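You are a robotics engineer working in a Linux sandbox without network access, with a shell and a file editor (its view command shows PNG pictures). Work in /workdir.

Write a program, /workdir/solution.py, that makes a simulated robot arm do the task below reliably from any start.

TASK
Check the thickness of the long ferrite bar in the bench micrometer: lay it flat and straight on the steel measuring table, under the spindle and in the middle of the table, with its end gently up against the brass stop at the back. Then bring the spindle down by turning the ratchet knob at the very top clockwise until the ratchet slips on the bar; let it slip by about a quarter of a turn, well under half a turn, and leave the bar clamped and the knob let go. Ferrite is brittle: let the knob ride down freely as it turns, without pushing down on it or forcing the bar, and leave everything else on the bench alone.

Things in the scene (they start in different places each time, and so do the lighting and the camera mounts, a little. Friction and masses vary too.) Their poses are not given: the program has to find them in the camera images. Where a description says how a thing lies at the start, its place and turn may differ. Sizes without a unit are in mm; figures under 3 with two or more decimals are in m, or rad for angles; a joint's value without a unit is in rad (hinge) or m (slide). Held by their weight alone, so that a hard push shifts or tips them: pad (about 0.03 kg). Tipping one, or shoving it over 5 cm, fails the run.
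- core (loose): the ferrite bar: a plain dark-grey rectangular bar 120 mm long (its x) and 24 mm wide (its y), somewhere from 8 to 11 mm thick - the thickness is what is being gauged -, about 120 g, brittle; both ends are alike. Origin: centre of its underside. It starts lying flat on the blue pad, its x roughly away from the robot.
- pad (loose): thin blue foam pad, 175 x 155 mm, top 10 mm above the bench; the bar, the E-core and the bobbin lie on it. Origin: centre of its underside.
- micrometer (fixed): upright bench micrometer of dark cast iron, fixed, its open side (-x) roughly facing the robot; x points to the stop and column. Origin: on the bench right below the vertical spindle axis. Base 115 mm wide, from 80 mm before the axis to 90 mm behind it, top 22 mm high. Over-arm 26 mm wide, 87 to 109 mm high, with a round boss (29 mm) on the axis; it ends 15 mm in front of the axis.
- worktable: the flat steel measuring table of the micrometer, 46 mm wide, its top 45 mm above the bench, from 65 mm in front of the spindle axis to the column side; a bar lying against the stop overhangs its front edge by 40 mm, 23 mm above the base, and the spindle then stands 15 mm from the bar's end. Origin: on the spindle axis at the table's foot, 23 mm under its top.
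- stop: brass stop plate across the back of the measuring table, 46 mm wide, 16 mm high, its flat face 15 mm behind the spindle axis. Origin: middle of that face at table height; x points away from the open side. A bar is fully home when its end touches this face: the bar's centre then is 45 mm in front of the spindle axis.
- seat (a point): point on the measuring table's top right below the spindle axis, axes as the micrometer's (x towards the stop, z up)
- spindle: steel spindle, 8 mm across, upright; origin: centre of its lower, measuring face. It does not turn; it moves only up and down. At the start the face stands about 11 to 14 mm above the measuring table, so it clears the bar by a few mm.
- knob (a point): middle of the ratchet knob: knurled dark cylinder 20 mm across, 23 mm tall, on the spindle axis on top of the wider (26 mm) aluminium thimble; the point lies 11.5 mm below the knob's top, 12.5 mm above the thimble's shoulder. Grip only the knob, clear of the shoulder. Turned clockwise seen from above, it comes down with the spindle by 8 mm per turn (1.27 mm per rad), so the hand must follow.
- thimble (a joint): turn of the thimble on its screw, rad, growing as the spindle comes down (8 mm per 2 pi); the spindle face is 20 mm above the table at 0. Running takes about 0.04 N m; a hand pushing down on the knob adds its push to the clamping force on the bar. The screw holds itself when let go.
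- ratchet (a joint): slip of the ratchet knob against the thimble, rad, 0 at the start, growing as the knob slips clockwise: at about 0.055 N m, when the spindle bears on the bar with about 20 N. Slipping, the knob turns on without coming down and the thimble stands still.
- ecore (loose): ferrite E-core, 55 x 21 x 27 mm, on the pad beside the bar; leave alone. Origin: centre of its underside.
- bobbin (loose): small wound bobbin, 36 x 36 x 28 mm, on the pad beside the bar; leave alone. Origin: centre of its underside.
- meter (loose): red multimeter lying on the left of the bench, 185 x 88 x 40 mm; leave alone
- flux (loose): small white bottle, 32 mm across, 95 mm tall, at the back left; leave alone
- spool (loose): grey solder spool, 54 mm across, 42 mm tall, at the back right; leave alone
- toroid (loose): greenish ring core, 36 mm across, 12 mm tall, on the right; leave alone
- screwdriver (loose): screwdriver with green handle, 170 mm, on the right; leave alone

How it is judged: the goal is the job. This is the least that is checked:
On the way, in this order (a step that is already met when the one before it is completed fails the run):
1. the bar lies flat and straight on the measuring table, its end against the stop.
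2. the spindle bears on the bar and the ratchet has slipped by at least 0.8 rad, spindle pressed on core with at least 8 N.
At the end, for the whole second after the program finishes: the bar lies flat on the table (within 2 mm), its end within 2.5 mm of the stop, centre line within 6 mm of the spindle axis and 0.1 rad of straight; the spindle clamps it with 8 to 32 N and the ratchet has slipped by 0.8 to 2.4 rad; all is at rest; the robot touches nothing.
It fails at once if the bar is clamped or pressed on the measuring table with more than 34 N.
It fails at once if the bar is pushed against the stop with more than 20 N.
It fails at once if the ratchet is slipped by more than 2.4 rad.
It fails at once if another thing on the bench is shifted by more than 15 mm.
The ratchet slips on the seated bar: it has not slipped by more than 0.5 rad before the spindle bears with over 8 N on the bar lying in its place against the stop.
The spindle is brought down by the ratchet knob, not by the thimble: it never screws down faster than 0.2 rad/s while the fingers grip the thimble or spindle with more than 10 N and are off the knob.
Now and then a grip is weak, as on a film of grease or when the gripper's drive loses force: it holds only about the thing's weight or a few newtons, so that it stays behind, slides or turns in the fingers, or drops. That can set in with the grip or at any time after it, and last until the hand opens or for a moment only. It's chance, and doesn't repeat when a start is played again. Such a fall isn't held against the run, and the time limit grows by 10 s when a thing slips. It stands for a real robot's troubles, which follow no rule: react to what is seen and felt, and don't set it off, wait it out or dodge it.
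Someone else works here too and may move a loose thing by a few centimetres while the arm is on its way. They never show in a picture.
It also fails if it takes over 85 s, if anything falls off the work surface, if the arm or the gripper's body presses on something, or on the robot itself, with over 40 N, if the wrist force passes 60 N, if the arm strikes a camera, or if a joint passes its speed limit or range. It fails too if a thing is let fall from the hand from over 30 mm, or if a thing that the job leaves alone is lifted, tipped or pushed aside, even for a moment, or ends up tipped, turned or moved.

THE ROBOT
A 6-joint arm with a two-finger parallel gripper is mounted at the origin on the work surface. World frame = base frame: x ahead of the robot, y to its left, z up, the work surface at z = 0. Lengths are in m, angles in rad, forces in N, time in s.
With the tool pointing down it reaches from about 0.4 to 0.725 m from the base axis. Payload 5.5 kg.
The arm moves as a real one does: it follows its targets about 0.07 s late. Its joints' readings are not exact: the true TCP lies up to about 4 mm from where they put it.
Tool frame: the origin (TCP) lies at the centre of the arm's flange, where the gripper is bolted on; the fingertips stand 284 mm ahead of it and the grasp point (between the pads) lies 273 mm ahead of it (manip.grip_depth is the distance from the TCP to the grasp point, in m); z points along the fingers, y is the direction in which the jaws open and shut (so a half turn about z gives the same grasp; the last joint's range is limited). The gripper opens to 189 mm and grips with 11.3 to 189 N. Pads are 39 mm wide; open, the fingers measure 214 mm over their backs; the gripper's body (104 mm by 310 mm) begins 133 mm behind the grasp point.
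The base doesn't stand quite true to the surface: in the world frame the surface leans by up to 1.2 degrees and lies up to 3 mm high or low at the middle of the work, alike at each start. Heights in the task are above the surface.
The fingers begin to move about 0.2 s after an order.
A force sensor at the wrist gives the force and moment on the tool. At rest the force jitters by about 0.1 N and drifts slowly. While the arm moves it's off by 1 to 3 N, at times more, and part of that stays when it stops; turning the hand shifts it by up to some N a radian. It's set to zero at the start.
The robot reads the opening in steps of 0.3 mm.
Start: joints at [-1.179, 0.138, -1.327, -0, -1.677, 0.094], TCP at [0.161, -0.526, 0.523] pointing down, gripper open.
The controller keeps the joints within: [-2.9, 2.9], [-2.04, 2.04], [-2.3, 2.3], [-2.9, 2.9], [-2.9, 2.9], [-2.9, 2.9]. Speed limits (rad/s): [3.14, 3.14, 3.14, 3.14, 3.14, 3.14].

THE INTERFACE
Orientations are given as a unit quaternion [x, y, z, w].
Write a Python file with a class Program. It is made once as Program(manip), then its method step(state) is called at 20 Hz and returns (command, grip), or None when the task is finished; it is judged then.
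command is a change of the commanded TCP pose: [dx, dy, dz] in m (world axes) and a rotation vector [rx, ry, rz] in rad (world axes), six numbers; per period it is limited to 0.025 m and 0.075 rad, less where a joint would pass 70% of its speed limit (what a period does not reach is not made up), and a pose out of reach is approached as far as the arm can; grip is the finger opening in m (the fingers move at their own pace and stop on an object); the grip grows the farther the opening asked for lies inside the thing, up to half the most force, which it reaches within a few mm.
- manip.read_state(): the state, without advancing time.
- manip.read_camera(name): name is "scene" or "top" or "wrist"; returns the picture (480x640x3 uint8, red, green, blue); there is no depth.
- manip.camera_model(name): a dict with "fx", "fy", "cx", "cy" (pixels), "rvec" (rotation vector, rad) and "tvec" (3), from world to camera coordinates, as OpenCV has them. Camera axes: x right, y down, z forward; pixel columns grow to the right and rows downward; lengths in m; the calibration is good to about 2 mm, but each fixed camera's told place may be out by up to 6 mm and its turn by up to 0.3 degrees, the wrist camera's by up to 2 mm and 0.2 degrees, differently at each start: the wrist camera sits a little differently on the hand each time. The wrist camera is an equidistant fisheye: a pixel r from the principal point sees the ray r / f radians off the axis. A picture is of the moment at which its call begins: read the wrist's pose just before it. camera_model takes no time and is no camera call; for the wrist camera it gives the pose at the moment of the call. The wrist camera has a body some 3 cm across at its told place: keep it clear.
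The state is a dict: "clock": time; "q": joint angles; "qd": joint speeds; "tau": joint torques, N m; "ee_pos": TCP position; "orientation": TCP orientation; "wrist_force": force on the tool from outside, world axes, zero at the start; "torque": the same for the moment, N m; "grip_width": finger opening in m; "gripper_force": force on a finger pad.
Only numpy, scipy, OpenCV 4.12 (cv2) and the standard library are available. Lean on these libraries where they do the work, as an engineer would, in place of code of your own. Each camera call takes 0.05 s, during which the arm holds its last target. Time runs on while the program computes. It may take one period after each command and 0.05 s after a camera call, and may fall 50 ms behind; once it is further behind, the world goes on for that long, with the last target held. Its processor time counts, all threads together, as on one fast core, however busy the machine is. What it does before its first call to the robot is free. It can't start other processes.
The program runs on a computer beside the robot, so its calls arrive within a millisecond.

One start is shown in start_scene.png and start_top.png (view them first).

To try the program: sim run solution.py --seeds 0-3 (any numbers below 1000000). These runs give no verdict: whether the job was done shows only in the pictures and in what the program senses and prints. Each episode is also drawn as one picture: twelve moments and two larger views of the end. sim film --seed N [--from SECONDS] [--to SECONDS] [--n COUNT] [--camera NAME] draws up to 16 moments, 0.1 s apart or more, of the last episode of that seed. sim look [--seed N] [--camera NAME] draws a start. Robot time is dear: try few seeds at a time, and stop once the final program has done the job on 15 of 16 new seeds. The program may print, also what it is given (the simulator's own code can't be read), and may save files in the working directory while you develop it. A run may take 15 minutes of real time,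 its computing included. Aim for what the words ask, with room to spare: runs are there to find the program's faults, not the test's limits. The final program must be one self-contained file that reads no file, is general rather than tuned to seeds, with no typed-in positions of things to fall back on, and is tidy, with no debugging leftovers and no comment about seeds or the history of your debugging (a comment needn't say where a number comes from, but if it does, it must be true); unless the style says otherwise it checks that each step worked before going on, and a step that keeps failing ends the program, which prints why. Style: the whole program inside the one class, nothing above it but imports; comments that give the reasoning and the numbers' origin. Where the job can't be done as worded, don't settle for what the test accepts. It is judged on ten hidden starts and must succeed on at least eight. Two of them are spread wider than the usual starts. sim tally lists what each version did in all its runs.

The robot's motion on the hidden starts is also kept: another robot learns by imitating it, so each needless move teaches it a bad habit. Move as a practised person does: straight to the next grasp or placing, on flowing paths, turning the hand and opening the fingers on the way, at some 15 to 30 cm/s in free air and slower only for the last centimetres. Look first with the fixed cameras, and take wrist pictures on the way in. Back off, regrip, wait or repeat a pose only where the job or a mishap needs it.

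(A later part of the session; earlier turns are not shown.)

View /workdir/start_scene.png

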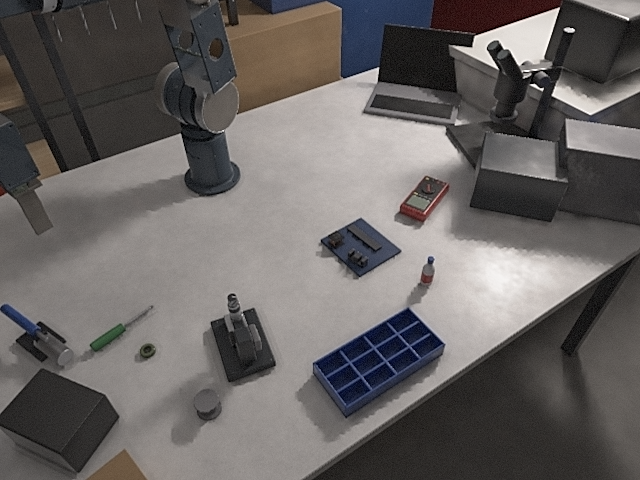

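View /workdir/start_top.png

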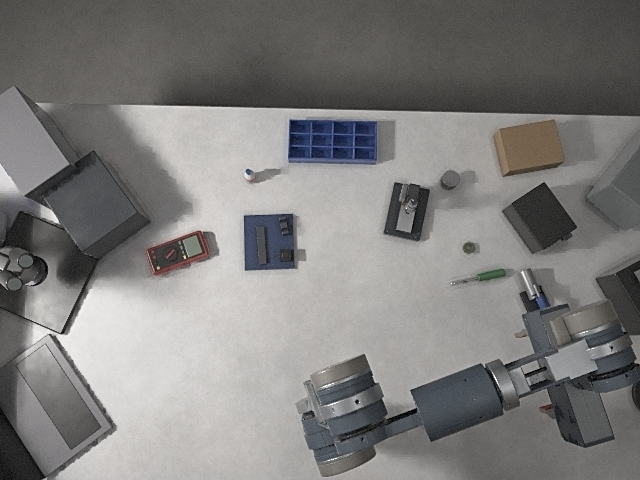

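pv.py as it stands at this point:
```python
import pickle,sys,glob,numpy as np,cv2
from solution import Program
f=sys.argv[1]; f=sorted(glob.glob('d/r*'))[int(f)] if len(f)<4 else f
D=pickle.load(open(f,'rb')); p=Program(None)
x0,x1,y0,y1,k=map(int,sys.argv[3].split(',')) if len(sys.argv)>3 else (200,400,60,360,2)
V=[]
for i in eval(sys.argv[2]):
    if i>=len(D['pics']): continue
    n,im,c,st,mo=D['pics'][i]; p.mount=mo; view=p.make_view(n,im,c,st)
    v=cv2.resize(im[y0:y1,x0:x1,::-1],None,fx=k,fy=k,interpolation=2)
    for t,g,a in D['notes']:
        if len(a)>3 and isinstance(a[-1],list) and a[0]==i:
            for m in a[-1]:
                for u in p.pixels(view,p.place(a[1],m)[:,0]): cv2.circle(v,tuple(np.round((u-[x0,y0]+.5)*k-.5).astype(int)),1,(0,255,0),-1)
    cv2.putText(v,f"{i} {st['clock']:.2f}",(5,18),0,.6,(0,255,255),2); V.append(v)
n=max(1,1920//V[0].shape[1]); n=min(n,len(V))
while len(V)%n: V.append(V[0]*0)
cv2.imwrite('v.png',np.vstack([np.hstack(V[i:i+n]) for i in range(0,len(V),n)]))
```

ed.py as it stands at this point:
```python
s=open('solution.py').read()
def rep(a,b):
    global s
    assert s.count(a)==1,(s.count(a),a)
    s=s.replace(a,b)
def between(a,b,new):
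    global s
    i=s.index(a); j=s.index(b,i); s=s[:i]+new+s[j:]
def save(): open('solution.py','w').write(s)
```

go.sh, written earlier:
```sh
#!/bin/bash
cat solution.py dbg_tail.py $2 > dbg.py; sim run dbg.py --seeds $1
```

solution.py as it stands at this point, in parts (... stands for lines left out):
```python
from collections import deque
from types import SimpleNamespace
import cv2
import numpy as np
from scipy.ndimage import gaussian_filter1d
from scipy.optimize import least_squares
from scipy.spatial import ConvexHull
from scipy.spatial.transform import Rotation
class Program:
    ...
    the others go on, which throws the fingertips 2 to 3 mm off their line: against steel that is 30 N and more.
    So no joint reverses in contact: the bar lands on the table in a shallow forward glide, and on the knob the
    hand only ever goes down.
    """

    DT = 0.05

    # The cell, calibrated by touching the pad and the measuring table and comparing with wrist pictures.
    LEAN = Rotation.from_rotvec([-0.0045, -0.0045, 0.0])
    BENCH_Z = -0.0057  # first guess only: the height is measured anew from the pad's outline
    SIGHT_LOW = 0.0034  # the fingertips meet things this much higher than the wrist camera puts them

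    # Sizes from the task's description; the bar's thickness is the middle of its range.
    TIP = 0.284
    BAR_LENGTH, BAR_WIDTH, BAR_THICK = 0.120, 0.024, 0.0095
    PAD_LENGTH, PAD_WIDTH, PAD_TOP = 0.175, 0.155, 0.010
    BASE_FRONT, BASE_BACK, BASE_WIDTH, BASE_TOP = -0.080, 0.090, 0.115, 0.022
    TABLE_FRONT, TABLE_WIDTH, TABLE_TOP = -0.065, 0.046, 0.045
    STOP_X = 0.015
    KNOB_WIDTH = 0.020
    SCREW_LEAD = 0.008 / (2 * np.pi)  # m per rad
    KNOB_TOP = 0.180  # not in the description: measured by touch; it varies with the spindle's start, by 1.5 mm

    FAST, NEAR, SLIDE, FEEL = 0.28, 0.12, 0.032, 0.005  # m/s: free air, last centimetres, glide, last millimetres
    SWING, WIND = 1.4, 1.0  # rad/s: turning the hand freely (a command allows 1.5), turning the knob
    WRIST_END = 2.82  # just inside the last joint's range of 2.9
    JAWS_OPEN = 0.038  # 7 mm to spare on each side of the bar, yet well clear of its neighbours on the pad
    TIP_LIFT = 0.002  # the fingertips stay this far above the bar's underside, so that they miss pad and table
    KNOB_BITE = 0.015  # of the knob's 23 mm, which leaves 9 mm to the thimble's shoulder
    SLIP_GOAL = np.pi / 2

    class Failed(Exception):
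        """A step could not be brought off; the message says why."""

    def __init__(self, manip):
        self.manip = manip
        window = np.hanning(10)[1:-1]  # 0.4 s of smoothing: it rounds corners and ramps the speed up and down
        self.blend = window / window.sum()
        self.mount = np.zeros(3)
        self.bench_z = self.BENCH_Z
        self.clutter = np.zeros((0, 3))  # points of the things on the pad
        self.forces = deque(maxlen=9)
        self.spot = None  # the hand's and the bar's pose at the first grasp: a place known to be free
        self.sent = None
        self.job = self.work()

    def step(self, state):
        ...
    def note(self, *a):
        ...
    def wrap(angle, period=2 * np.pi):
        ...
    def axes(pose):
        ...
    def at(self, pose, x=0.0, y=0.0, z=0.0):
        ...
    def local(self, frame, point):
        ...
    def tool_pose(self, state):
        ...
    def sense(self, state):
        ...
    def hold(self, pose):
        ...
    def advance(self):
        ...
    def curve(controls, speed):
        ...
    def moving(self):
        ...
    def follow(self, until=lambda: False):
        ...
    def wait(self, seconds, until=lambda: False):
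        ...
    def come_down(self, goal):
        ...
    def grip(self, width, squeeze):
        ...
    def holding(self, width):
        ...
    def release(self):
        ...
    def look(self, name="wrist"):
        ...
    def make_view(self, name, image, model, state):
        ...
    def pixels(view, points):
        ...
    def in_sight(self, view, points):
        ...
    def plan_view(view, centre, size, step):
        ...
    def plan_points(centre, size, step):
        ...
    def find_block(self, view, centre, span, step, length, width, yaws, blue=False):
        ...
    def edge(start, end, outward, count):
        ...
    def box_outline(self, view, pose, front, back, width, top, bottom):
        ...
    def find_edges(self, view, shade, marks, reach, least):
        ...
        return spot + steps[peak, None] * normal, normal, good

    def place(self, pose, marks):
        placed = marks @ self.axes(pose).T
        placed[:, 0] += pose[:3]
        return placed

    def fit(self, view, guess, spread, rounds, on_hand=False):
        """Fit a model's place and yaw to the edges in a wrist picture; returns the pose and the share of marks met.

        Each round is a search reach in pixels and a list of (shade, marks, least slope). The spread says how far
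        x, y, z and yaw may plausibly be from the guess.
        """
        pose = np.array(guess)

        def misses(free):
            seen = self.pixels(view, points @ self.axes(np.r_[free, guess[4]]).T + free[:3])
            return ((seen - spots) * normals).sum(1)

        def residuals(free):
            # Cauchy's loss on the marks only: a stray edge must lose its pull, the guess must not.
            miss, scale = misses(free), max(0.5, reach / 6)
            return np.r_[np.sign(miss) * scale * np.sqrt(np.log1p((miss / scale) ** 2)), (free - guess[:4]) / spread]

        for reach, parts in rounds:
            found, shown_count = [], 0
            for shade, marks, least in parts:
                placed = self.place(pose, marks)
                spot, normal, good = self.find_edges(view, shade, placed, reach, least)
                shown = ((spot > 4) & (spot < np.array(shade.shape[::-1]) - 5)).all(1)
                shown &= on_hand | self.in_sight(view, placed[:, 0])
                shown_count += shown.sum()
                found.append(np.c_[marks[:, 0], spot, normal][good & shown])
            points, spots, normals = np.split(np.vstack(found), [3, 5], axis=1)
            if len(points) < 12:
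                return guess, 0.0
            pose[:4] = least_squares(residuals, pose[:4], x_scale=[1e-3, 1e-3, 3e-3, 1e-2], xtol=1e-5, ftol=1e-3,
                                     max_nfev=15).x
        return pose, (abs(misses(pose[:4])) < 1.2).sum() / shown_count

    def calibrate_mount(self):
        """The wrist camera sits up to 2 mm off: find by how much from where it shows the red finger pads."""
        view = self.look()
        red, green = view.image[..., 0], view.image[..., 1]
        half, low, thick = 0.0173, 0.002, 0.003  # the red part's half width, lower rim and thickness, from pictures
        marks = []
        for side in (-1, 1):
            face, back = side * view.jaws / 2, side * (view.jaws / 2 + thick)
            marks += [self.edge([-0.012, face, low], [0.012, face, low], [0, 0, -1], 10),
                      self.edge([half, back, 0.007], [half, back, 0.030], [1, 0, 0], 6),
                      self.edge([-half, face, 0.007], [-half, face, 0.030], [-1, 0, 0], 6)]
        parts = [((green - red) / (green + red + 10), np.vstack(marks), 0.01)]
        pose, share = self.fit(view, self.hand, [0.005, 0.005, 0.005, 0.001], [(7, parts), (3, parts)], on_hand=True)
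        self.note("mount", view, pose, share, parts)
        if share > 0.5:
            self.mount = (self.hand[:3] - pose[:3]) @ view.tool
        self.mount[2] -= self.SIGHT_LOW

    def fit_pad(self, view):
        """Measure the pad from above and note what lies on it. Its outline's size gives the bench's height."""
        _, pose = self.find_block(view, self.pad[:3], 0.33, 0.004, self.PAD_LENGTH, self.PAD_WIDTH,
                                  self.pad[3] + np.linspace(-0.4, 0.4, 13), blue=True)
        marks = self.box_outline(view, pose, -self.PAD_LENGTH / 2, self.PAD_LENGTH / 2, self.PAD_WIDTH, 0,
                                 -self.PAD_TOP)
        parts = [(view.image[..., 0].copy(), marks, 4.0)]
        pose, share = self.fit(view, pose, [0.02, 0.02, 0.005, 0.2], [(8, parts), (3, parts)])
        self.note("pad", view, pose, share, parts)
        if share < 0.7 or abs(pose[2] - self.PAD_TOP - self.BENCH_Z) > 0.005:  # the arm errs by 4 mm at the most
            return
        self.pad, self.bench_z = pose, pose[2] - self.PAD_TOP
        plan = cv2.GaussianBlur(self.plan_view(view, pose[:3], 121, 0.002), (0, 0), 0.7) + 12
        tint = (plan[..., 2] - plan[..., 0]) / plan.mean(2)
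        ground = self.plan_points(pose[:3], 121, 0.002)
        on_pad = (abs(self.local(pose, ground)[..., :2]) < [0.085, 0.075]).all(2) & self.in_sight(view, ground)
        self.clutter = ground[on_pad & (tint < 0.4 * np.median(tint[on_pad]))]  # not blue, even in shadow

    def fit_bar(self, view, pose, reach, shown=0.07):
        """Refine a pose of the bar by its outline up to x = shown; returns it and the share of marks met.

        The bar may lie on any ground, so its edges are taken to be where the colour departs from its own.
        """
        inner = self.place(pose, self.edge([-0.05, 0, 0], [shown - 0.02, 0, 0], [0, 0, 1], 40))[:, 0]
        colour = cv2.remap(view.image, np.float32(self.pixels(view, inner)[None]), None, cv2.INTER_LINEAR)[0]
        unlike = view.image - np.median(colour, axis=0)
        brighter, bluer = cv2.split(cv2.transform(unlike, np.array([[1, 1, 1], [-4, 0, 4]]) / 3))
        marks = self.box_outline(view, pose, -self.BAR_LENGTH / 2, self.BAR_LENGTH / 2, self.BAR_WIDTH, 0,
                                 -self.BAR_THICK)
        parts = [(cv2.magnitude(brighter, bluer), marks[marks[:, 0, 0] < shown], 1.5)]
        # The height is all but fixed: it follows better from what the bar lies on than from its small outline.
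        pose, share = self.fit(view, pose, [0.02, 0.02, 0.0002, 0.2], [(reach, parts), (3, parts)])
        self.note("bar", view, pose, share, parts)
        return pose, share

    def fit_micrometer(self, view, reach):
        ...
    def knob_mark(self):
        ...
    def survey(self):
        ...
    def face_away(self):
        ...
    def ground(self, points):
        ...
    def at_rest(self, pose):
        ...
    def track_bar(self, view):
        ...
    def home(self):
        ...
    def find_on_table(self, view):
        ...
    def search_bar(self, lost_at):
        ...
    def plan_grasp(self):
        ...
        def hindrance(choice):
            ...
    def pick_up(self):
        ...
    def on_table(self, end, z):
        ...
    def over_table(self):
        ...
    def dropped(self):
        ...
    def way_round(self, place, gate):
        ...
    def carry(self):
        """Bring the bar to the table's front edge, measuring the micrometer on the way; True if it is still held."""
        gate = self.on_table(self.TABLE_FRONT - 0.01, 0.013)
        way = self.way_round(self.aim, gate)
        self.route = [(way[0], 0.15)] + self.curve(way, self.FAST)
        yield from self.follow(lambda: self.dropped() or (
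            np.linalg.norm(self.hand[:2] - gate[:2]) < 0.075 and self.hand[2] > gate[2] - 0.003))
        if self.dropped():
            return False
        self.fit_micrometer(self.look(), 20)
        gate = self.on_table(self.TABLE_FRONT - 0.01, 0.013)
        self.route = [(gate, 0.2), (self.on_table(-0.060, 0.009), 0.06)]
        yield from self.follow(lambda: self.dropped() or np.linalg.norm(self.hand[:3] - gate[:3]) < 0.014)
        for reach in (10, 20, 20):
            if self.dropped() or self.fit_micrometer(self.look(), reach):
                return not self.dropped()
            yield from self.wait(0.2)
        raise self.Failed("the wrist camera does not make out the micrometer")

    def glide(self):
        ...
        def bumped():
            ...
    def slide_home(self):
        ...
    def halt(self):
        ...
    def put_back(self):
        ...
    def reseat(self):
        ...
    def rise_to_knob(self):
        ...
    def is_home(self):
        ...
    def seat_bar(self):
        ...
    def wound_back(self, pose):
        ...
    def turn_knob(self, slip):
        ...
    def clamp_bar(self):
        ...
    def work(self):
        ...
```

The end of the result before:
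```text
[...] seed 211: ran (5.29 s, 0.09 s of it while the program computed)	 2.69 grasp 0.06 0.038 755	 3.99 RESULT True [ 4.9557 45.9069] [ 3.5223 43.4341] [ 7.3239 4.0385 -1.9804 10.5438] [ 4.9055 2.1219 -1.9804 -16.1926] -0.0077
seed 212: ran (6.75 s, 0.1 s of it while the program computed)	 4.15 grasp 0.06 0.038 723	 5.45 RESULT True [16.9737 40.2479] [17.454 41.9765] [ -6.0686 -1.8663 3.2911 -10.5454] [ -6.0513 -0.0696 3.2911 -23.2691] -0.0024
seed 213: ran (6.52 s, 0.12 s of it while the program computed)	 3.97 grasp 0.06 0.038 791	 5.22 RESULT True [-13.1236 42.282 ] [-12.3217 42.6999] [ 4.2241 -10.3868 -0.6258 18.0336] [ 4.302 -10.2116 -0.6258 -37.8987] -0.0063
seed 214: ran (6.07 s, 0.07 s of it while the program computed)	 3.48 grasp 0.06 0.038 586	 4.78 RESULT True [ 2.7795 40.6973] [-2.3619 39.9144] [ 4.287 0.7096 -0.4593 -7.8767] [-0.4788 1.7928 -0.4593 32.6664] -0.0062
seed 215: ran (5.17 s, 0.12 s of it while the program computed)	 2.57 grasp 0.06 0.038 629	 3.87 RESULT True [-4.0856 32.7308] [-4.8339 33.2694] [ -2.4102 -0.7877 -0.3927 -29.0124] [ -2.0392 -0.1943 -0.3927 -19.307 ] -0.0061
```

```bash
cd /workdir; cat > t5.py <<'E'
import pickle,glob,time,sys,numpy as np
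from solution import Program
np.set_printoptions(precision=2,suppress=True,linewidth=200)
Z=[]
for f in sorted(glob.glob('d/r*'))+sorted(glob.glob('old/r1[56]*')):
    D=pickle.load(open(f,'rb')); N=D['notes']; P=D['pics']
    if len(P)<4 or not any(g=='survey' for _,g,_ in N): continue
    p=Program(None); p.sense(P[0][3]); S={}
    p.note=lambda t,*a:S.__setitem__(t,a)
    p.look=lambda:p.make_view(*P[0][:4]); p.calibrate_mount()
    sv=[a for _,g,a in N if g=='survey'][0]; p.pad=sv[3]; p.mic=sv[1]; p.bar=sv[5]
    t=time.time(); p.fit_pad(p.make_view(*P[2][:4])); t=time.time()-t; a=S['pad']; z1=a[1][2]*1e3-10,a[2]
    p.fit_pad(p.make_view(*P[3][:4])); a=S['pad']; z2=a[1][2]*1e3-10,a[2]; Z.append((z1[0],z2[0],p.mount[2]*1e3))
    v=p.make_view(*P[2][:4])
    print(f,p.mount*1e3,round(S['mount'][2],2),np.array(z1),np.array(z2),p.local(np.r_[v.eye,sv[5][3],0],p.pad),round(t,3))
Z=np.array(Z); print(Z.mean(0),Z.std(0),np.corrcoef(Z.T))
E
python3 t5.py
```

```text
d/r16290_9335.pkl [-0.84  1.04 -4.36] 0.93 [-5.27  0.87] [-5.45  0.86] [-0.04  0.01 -0.42] 0.015
d/r16291_9332.pkl [ 0.51  1.59 -4.63] 0.93 [-5.43  0.96] [-5.96  1.  ] [-0.03  0.   -0.41] 0.013
d/r16293_9333.pkl [-0.51  0.66 -5.78] 1.0 [-6.61  1.  ] [-8.12  1.  ] [-0.05 -0.01 -0.41] 0.011
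d/r16293_9336.pkl [-1.29  1.4  -4.11] 0.93 [-7.48  0.94] [-6.39  1.  ] [-0.04  0.02 -0.41] 0.012
d/r16299_10281.pkl [-0.38  1.3  -4.01] 0.8 [-6.3   0.88] [-5.87  1.  ] [-0.05  0.03 -0.42] 0.013
d/r16302_10362.pkl [-2.46  1.83 -2.85] 0.91 [-7.23  1.  ] [-6.45  1.  ] [-0.06 -0.01 -0.42] 0.013
d/r16302_10399.pkl [-2.63  2.13 -3.45] 0.91 [-6.39  1.  ] [-5.57  1.  ] [-0.03  0.   -0.41] 0.012
d/r16304_10396.pkl [-1.41  0.81 -4.35] 1.0 [-6.4  1. ] [-5.9  1. ] [-0.05 -0.01 -0.42] 0.013
d/r16307_11227.pkl [-1.62 -0.09 -2.79] 0.98 [-5.48  0.92] [-5.84  1.  ] [-0.01  0.   -0.42] 0.013
d/r16311_11397.pkl [-0.9   1.21 -2.78] 0.91 [-5.87  0.96] [-5.61  0.86] [-0.05  0.03 -0.42] 0.015
d/r16314_11410.pkl [ 0.23 -0.27 -3.83] 0.93 [-8.53  0.98] [-7.65  0.94] [-0.03  0.04 -0.41] 0.013
d/r16316_11680.pkl [-1.1   1.07 -3.59] 1.0 [-7.68  1.  ] [-8.83  0.9 ] [-0.05 -0.   -0.42] 0.015
d/r16320_11924.pkl [ 1.6   1.78 -2.72] 0.84 [-2.41  0.92] [-1.44  0.97] [-0.05  0.02 -0.41] 0.012
d/r16321_12354.pkl [-0.64  0.68 -3.43] 1.0 [-6.33  1.  ] [-4.87  1.  ] [-0.03  0.01 -0.41] 0.014
d/r16323_12597.pkl [-1.4   0.3  -4.25] 0.91 [-6.16  0.9 ] [-5.86  0.9 ] [-0.05  0.01 -0.42] 0.013
d/r16324_12757.pkl [-1.07  0.91 -4.3 ] 0.95 [-6.09  1.  ] [-6.51  1.  ] [-0.04  0.01 -0.42] 0.015
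old/r15517_10707.pkl [ 0.48  0.47 -2.8 ] 0.93 [-5.94  0.96] [-6.19  1.  ] [-0.06  0.02 -0.41] 0.015
old/r15517_10709.pkl [ 0.03  2.3  -3.32] 0.95 [-6.06  0.94] [-5.97  0.97] [-0.05  0.01 -0.41] 0.013
old/r15526_10711.pkl [ 0.55  0.45 -4.21] 0.91 [-6.54  1.  ] [-5.5  1. ] [-0.05  0.01 -0.41] 0.012
old/r15653_14733.pkl [-0.84  0.96 -2.66] 0.91 [-6.21  0.88] [-6.28  0.97] [-0.06  0.04 -0.41] 0.015
old/r15654_14740.pkl [-0.78  0.22 -1.87] 0.93 [-5.68  0.85] [-6.28  0.83] [-0.03  0.03 -0.42] 0.018
old/r15655_14736.pkl [-0.92  0.72 -5.14] 0.91 [-6.01  0.98] [-7.13  0.97] [-0.02  0.01 -0.42] 0.012
old/r15657_14738.pkl [-2.1   0.27 -4.41] 0.93 [-6.64  1.  ] [-5.68  1.  ] [-0.09  0.03 -0.42] 0.012
old/r15682_17226.pkl [-0.41  1.11 -2.92] 0.86 [-6.44  1.  ] [-5.78  1.  ] [-0.04  0.01 -0.41] 0.012
old/r15692_17276.pkl [-0.32  1.45 -3.41] 0.91 [-6.05  0.9 ] [-5.98  0.95] [-0.03  0.01 -0.41] 0.013
old/r15964_23111.pkl [-0.84  0.96 -2.66] 0.91 [-6.01  0.88] [-6.26  0.97] [-0.06  0.04 -0.41] 0.015
old/r15969_23115.pkl [ 0.19  0.57 -2.94] 0.86 [-5.62  0.98] [-5.73  0.97] [-0.05  0.03 -0.42] 0.013
old/r15973_23114.pkl [-2.06 -0.38 -3.08] 0.95 [-6.86  1.  ] [-7.39  0.97] [-0.03  0.01 -0.41] 0.013
old/r15988_23113.pkl [-0.41  1.11 -2.92] 0.86 [-6.41  1.  ] [-5.75  1.  ] [-0.04  0.01 -0.41] 0.015
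old/r15995_25934.pkl [ 0.32  2.37 -4.69] 0.93 [-6.45  1.  ] [-6.94  1.  ] [-0.05  0.   -0.42] 0.013
old/r15999_25420.pkl [-0.93 -0.11 -3.39] 1.0 [-5.77  1.  ] [-5.34  1.  ] [-0.06  0.04 -0.42] 0.014
old/r16121_31909.pkl [ 0.48  0.47 -2.8 ] 0.93 [-5.88  1.  ] [-6.21  1.  ] [-0.06  0.02 -0.41] 0.014
old/r16128_31917.pkl [-0.92  0.72 -5.14] 0.91 [-6.01  0.98] [-7.13  0.97] [-0.02  0.01 -0.42] 0.013
old/r16140_31912.pkl [ 0.03  2.3  -3.32] 0.95 [-6.01  0.9 ] [-5.91  0.94] [-0.05  0.01 -0.41] 0.014
old/r16153_2538.pkl [-2.1   0.27 -4.41] 0.93 [-6.55  1.  ] [-5.69  1.  ] [-0.09  0.03 -0.42] 0.013
old/r16157_3053.pkl [-0.78  0.22 -1.87] 0.93 [-5.85  0.81] [-6.2   0.83] [-0.03  0.03 -0.42] 0.018
old/r16166_31914.pkl [ 0.55  0.45 -4.21] 0.91 [-6.4  1. ] [-5.63  1.  ] [-0.05  0.01 -0.41] 0.012
[-6.19 -6.09 -3.61] [0.89 1.11 0.9 ] [[1.   0.76 0.23]
 [0.76 1.   0.3 ]
 [0.23 0.3  1.  ]]
```

```bash
cd /workdir; cat > tail_poke.py <<'E'


_Q = Program
class Program(_Q):
    def come_down(s,goal):
        s.route=s.route[:2]+[(s.at(goal,z=.005),.04),(s.at(goal,z=-.007),.005)]
        yield from s.follow(lambda: s.hand[2]<goal[2]+.006)
        yield from s.follow(lambda: s.jolt[2]>2)
        s.note('POKE touch/vision',(s.hand[2]-.01)*1e3,s.bench_z*1e3,s.mount*1e3); s.hold(s.at(s.hand,z=.002))
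        return False
    def work(s):
        s.calibrate_mount(); yield from s.survey(); yield from s.pick_up()
E
./go.sh 210-212,200 tail_poke.py | grep -E "^seed .*: r|POKE|peaks|d/r"; python3 pv.py d/r16320_11924.pkl "[2]" 160,480,40,360,3; cp v.png v1.png; python3 pv.py d/r16314_11410.pkl "[2]" 160,480,40,360,3;  python3 -c "
import cv2,numpy as np
cv2.imwrite('v.png',np.hstack([cv2.imread('v1.png'),cv2.imread('v.png')]))"
```

View /workdir/v.png

```text
seed 210: ran (6.7 s, 0.1 s of it while the program computed)
  peaks (forces smoothed over 0.04 s; joint_speed as a share of its limit): {'wrist_N': 7.17, 'joint_speed': 0.19}
    5.40 POKE touch/vision -5.4984 -8.7145 [ 0.2265 -0.2682 -3.8253]
    d/r16378_23124.pkl
seed 211: ran (5.69 s, 0.09 s of it while the program computed)
  peaks (forces smoothed over 0.04 s; joint_speed as a share of its limit): {'wrist_N': 7.24, 'joint_speed': 0.18}
    4.39 POKE touch/vision -5.3311 -7.6804 [-1.0977  1.0703 -3.5855]
    d/r16373_23129.pkl
seed 212: ran (8.27 s, 0.12 s of it while the program computed)
  peaks (forces smoothed over 0.04 s; joint_speed as a share of its limit): {'wrist_N': 7.38, 'joint_speed': 0.2}
    6.97 POKE touch/vision -5.6058 -2.5851 [ 1.5989  1.7763 -2.7231]
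    d/r16379_23130.pkl
seed 200: ran (6.22 s, 0.12 s of it while the program computed)
  peaks (forces smoothed over 0.04 s; joint_speed as a share of its limit): {'wrist_N': 7.71, 'joint_speed': 0.18}
    4.92 POKE touch/vision -5.3658 -7.544 [-1.2935  1.3993 -4.1103]
    d/r16377_23132.pkl
```

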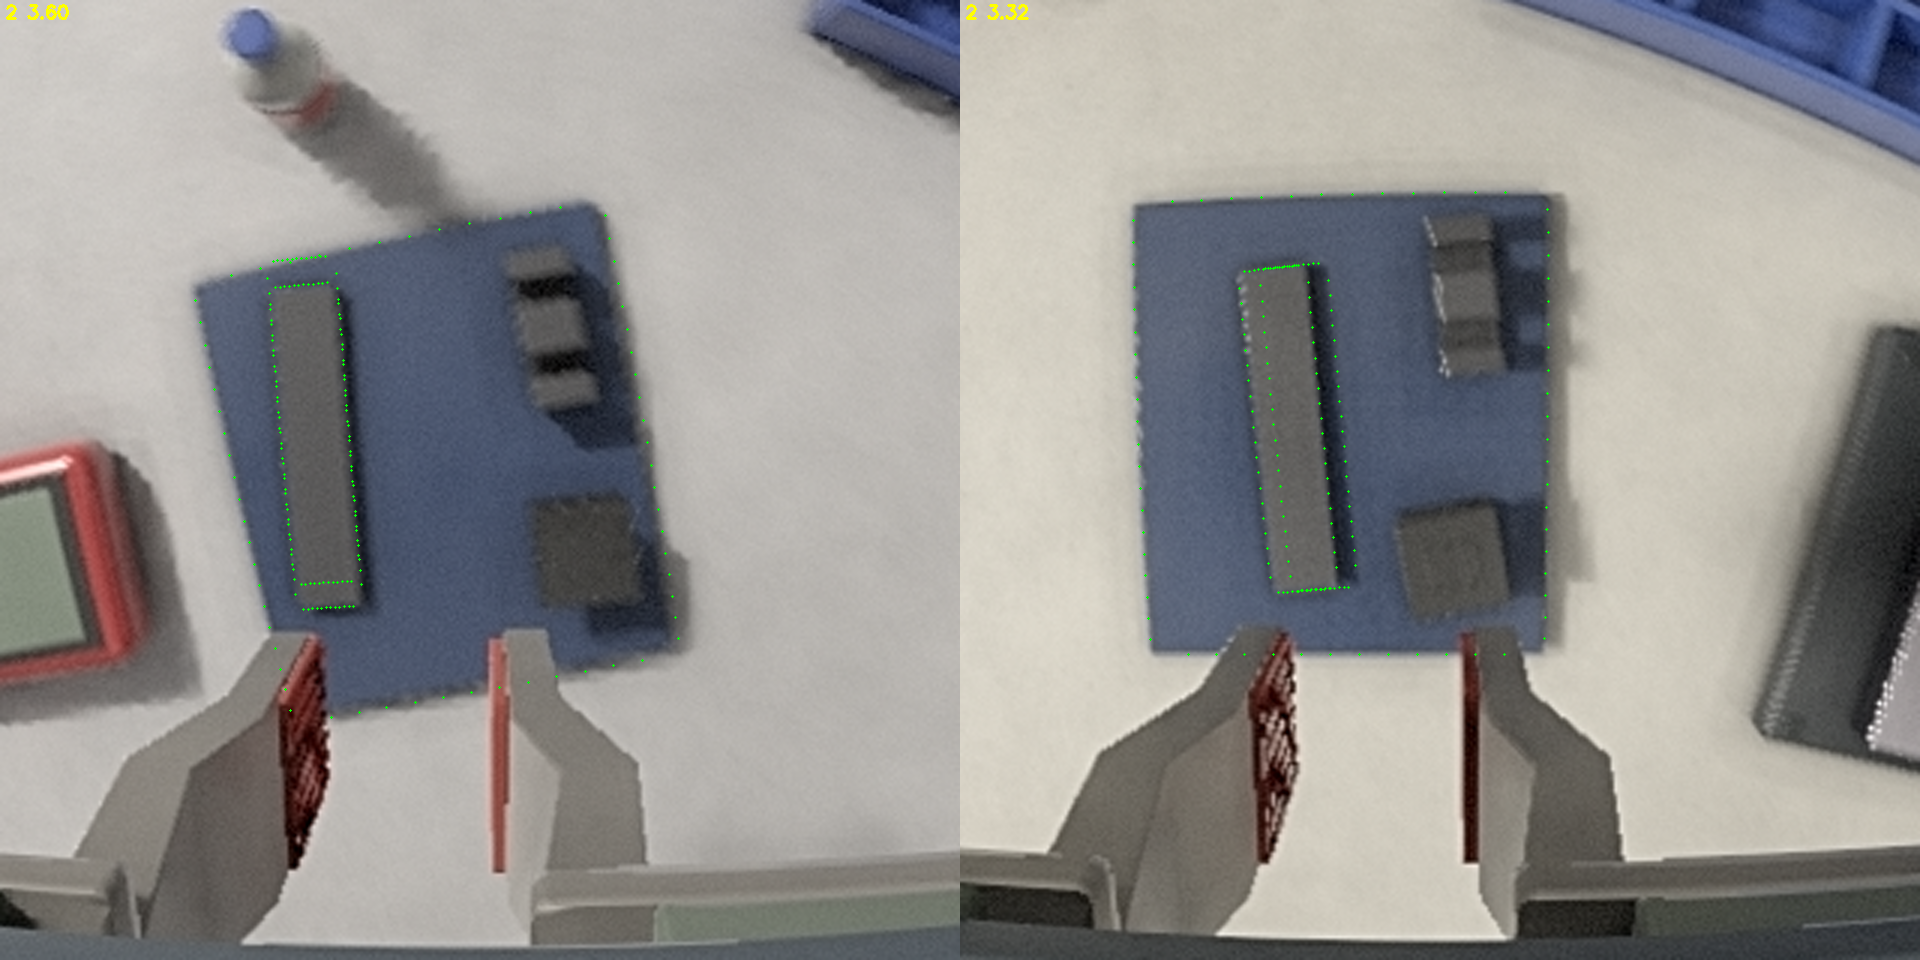

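```bash
cd /workdir; python3 - <<'E'
from ed import *
import ed
between("    # The cell, calibrated","    # Sizes from the task",'''    # The cell, which is alike at each start: calibrated by wrist pictures and by touching the pad and the table.
    LEAN = Rotation.from_rotvec([-0.0045, -0.0045, 0.0])
    BENCH_Z = -0.0055  # as the joints read it; touches repeat to 0.3 mm, where pictures scatter by 1 to 3 mm
    SIGHT_LOW = 0.004  # the fingertips meet things this much higher than the wrist camera puts them

''')
rep("        self.bench_z = self.BENCH_Z\n","")
rep('''Measure the pad from above and note what lies on it. Its outline's size gives the bench's height.''','Measure the pad from above and note what lies on it.')
rep('''        if share < 0.7 or abs(pose[2] - self.PAD_TOP - self.BENCH_Z) > 0.005:  # the arm errs by 4 mm at the most
            return
        self.pad, self.bench_z = pose, pose[2] - self.PAD_TOP
''','''        if share < 0.6:
            return
        self.pad = pose
''')
ed.s=ed.s.replace("self.bench_z","self.BENCH_Z")
rep("[0.02, 0.02, 0.005, 0.2], [(8, parts), (3, parts)])","[(8, parts), (3, parts)])")
rep("""        # The height is all but fixed: it follows better from what the bar lies on than from its small outline.
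        pose, share = self.fit(view, pose, [0.02, 0.02, 0.0002, 0.2], [(reach""","""        pose, share = self.fit(view, pose, [(reach""")
rep("""        guess = np.r_[self.mic[:2], self.BENCH_Z, self.mic[3:]]
        pose, share = self.fit(view, guess, [0.04, 0.04, 0.001, 0.2], [(reach, rough), (5, rough), (3, fine)])""","""        pose, share = self.fit(view, self.mic, [(reach, rough), (max(reach // 3, 4), rough), (3, fine)])""")
rep("pose, share = self.fit(view, self.hand, [0.005, 0.005, 0.005, 0.001], [(7, parts), (3, parts)], on_hand=True)","pose, share = self.fit(view, self.hand, [(7, parts), (3, parts)], on_hand=True)")
between("    def fit(self","    def calibrate_mount",'''    def fit(self, view, guess, rounds, on_hand=False):
        """Fit a model to the edges in a wrist picture; returns its pose and the share of the marks in view it meets.

        Each round is a search reach in pixels and a list of (shade, marks, least slope). A thing on the bench has
        a known height, so x, y and yaw are fitted; a part of the hand has a known yaw, so x, y and z are.
        """
        pose = np.array(guess)
        free, unit = ([0, 1, 2], [1e-3, 1e-3, 3e-3]) if on_hand else ([0, 1, 3], [1e-3, 1e-3, 1e-2])

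        def misses(change):
            moved = pose.copy()
            moved[free] += change * unit
            return ((self.pixels(view, points @ self.axes(moved).T + moved[:3]) - spots) * normals).sum(1)

        for reach, parts in rounds:
            found, in_view = [], 0
            for shade, marks, least in parts:
                placed = self.place(pose, marks)
                spot, normal, good = self.find_edges(view, shade, placed, reach, least)
                shown = ((spot > 4) & (spot < np.array(shade.shape[::-1]) - 5)).all(1)
                shown &= on_hand | self.in_sight(view, placed[:, 0])
                in_view += shown.sum()
                found.append(np.c_[marks[:, 0], spot, normal][good & shown])
            points, spots, normals = np.split(np.vstack(found), [3, 5], axis=1)
            if len(points) < 12:
                return guess, 0.0
            # The slight pull toward no change settles what the edges in view leave open.
            best = least_squares(lambda change: np.r_[misses(change), 0.05 * change], np.zeros(3), loss="cauchy",
                                 f_scale=max(0.5, reach / 5), xtol=1e-3, ftol=1e-3, max_nfev=20)
            pose[free] += best.x * unit
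        return pose, (abs(best.fun[:-3]) < 1.3).sum() / in_view

''')
rep("TIP_LIFT = 0.002 ","TIP_LIFT = 0.0015 ")
rep("        self.fit_micrometer(self.look(), 20)\n","        self.fit_micrometer(self.look(), 30)  # the top camera may have been 2 cm out\n")
rep("for reach in (10, 20, 20):","for reach in (10, 30, 20):")
save()
E
cat > t6.py <<'E'
import pickle,glob,time,sys,numpy as np
from solution import Program
np.set_printoptions(precision=2,suppress=True,linewidth=200)
rng=np.random.default_rng(0)
for f in sorted(glob.glob('old/r1[56]*')):
    D=pickle.load(open(f,'rb')); N=D['notes']; P=D['pics']
    M=[a for _,g,a in N if g=='mic']
    if len(M)<3: continue
    p=Program(None); p.sense(P[0][3]); S={}; p.note=lambda t,*a:S.__setitem__(t,a)
    p.look=lambda:p.make_view(*P[0][:4]); p.calibrate_mount()
    true=M[1][1].copy(); true[2]=p.BENCH_Z; v=[p.make_view(*P[m[0]][:4]) for m in M[:3]]
    E=[];T=0
    for k in range(12):
        a=k*np.pi/6; p.mic=true+[.022*np.cos(a),.022*np.sin(a),0,rng.uniform(-.07,.07),0]
        t=time.time(); p.fit_micrometer(v[0],30); T=max(T,time.time()-t); e1=np.hypot(*(p.mic-true)[:2])*1e3; s1=S['mic'][2]
        p.fit_micrometer(v[1],10); E.append((e1,s1,np.hypot(*(p.mic-true)[:2])*1e3,S['mic'][2]))
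    E=np.array(E); p.fit_micrometer(v[2],6); s3=S['mic'][2]; d=p.local(M[2][1],p.mic)*1e3
    ok=p.find_on_table(v[2])
    print(f,p.mount*1e3,'err',E[:,0].max().round(1),E[:,2].max().round(1),'share',E[:,1].min().round(2),E[:,3].min().round(2),round(s3,2),d[:2],ok,p.local(p.home(),p.bar)[:2]*1e3 if ok else '',round(T,3))
E
python3 t6.py
```

```text
old/r15517_10707.pkl [ 0.53  0.45 -3.41] err 22.0 29.5 share 0.29 0.27 0.91 [-0.03 -0.03] True [-0.08 -0.11] 0.016
old/r15517_10709.pkl [ 0.02  2.31 -3.9 ] err 0.6 0.0 share 0.88 0.91 1.0 [0.04 0.01] True [-0.18 -0.13] 0.013
old/r15526_10711.pkl [ 0.49  0.49 -4.79] err 22.0 31.0 share 0.18 0.19 0.97 [-0.02  0.28] True [-0.11 -0.3 ] 0.014
old/r15653_14733.pkl [-0.84  0.98 -3.25] err 13.6 10.4 share 0.67 0.76 1.0 [ 0.04 -0.15] False  0.014
old/r15654_14740.pkl [-0.78  0.23 -2.43] err 22.0 55.8 share 0.49 0.64 0.95 [-0.2  0.1] True [ 0.01 -0.3 ] 0.013
old/r15655_14736.pkl [-0.9   0.72 -5.74] err 0.8 0.1 share 0.81 0.92 0.93 [-0.28 -0.13] True [-0.05 -0.04] 0.012
old/r15657_14738.pkl [-2.09  0.29 -5.01] err 0.7 0.1 share 0.77 0.91 0.97 [-0.01 -0.08] True [-0.07 -0.24] 0.015
old/r15682_17226.pkl [-0.38  1.1  -3.5 ] err 30.3 30.8 share 0.64 0.7 0.97 [-0.05 -0.  ] True [-0.15  0.12] 0.013
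old/r15692_17276.pkl [-0.35  1.46 -3.99] err 22.0 27.6 share 0.14 0.23 0.98 [0.1  0.11] True [-0.04 -0.55] 0.015
old/r15964_23111.pkl [-0.84  0.98 -3.25] err 22.0 23.4 share 0.51 0.55 1.0 [ 0.03 -0.08] True [-0.04  0.47] 0.015
old/r15969_23115.pkl [ 0.2   0.58 -3.55] err 0.6 0.1 share 0.88 0.96 1.0 [-0.03 -0.02] False  0.014
old/r15973_23114.pkl [-2.04 -0.39 -3.68] err 2.7 0.2 share 0.72 0.99 0.98 [-0.03 -0.  ] True [-0.1   0.37] 0.011
old/r15988_23113.pkl [-0.38  1.1  -3.5 ] err 24.8 23.4 share 0.57 0.56 0.97 [-0.06  0.02] True [-17.72  -0.55] 0.01
old/r15995_25934.pkl [ 0.32  2.36 -5.31] err 1.4 0.1 share 0.78 0.99 0.95 [-0.02 -0.01] True [-0.4  -0.12] 0.013
old/r15999_25420.pkl [-0.92 -0.11 -3.94] err 1.4 0.1 share 0.78 0.96 0.97 [-0.06 -0.19] True [-0.25 -0.03] 0.012
old/r16121_31909.pkl [ 0.53  0.45 -3.41] err 22.0 21.9 share 0.53 0.56 0.95 [-0.04 -0.02] True [-0.14 -0.32] 0.012
old/r16128_31917.pkl [-0.9   0.72 -5.74] err 0.7 0.1 share 0.94 1.0 0.95 [-0.03 -0.03] True [-4.34  5.63] 0.011
old/r16140_31912.pkl [ 0.02  2.31 -3.9 ] err 29.9 22.3 share 0.66 0.68 0.83 [-0.05 -0.02] False  0.012
old/r16153_2538.pkl [-2.09  0.29 -5.01] err 9.1 8.4 share 0.71 0.81 0.95 [ 0.   -0.06] True [ 0.16 -0.35] 0.014
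old/r16157_3053.pkl [-0.78  0.23 -2.43] err 1.1 0.1 share 0.77 1.0 0.95 [-0.1   0.07] True [-0.13  0.11] 0.013
old/r16166_31914.pkl [ 0.49  0.49 -4.79] err 22.0 22.0 share 0.32 0.0 0.64 [ 0.38 -1.57] False  0.014
```

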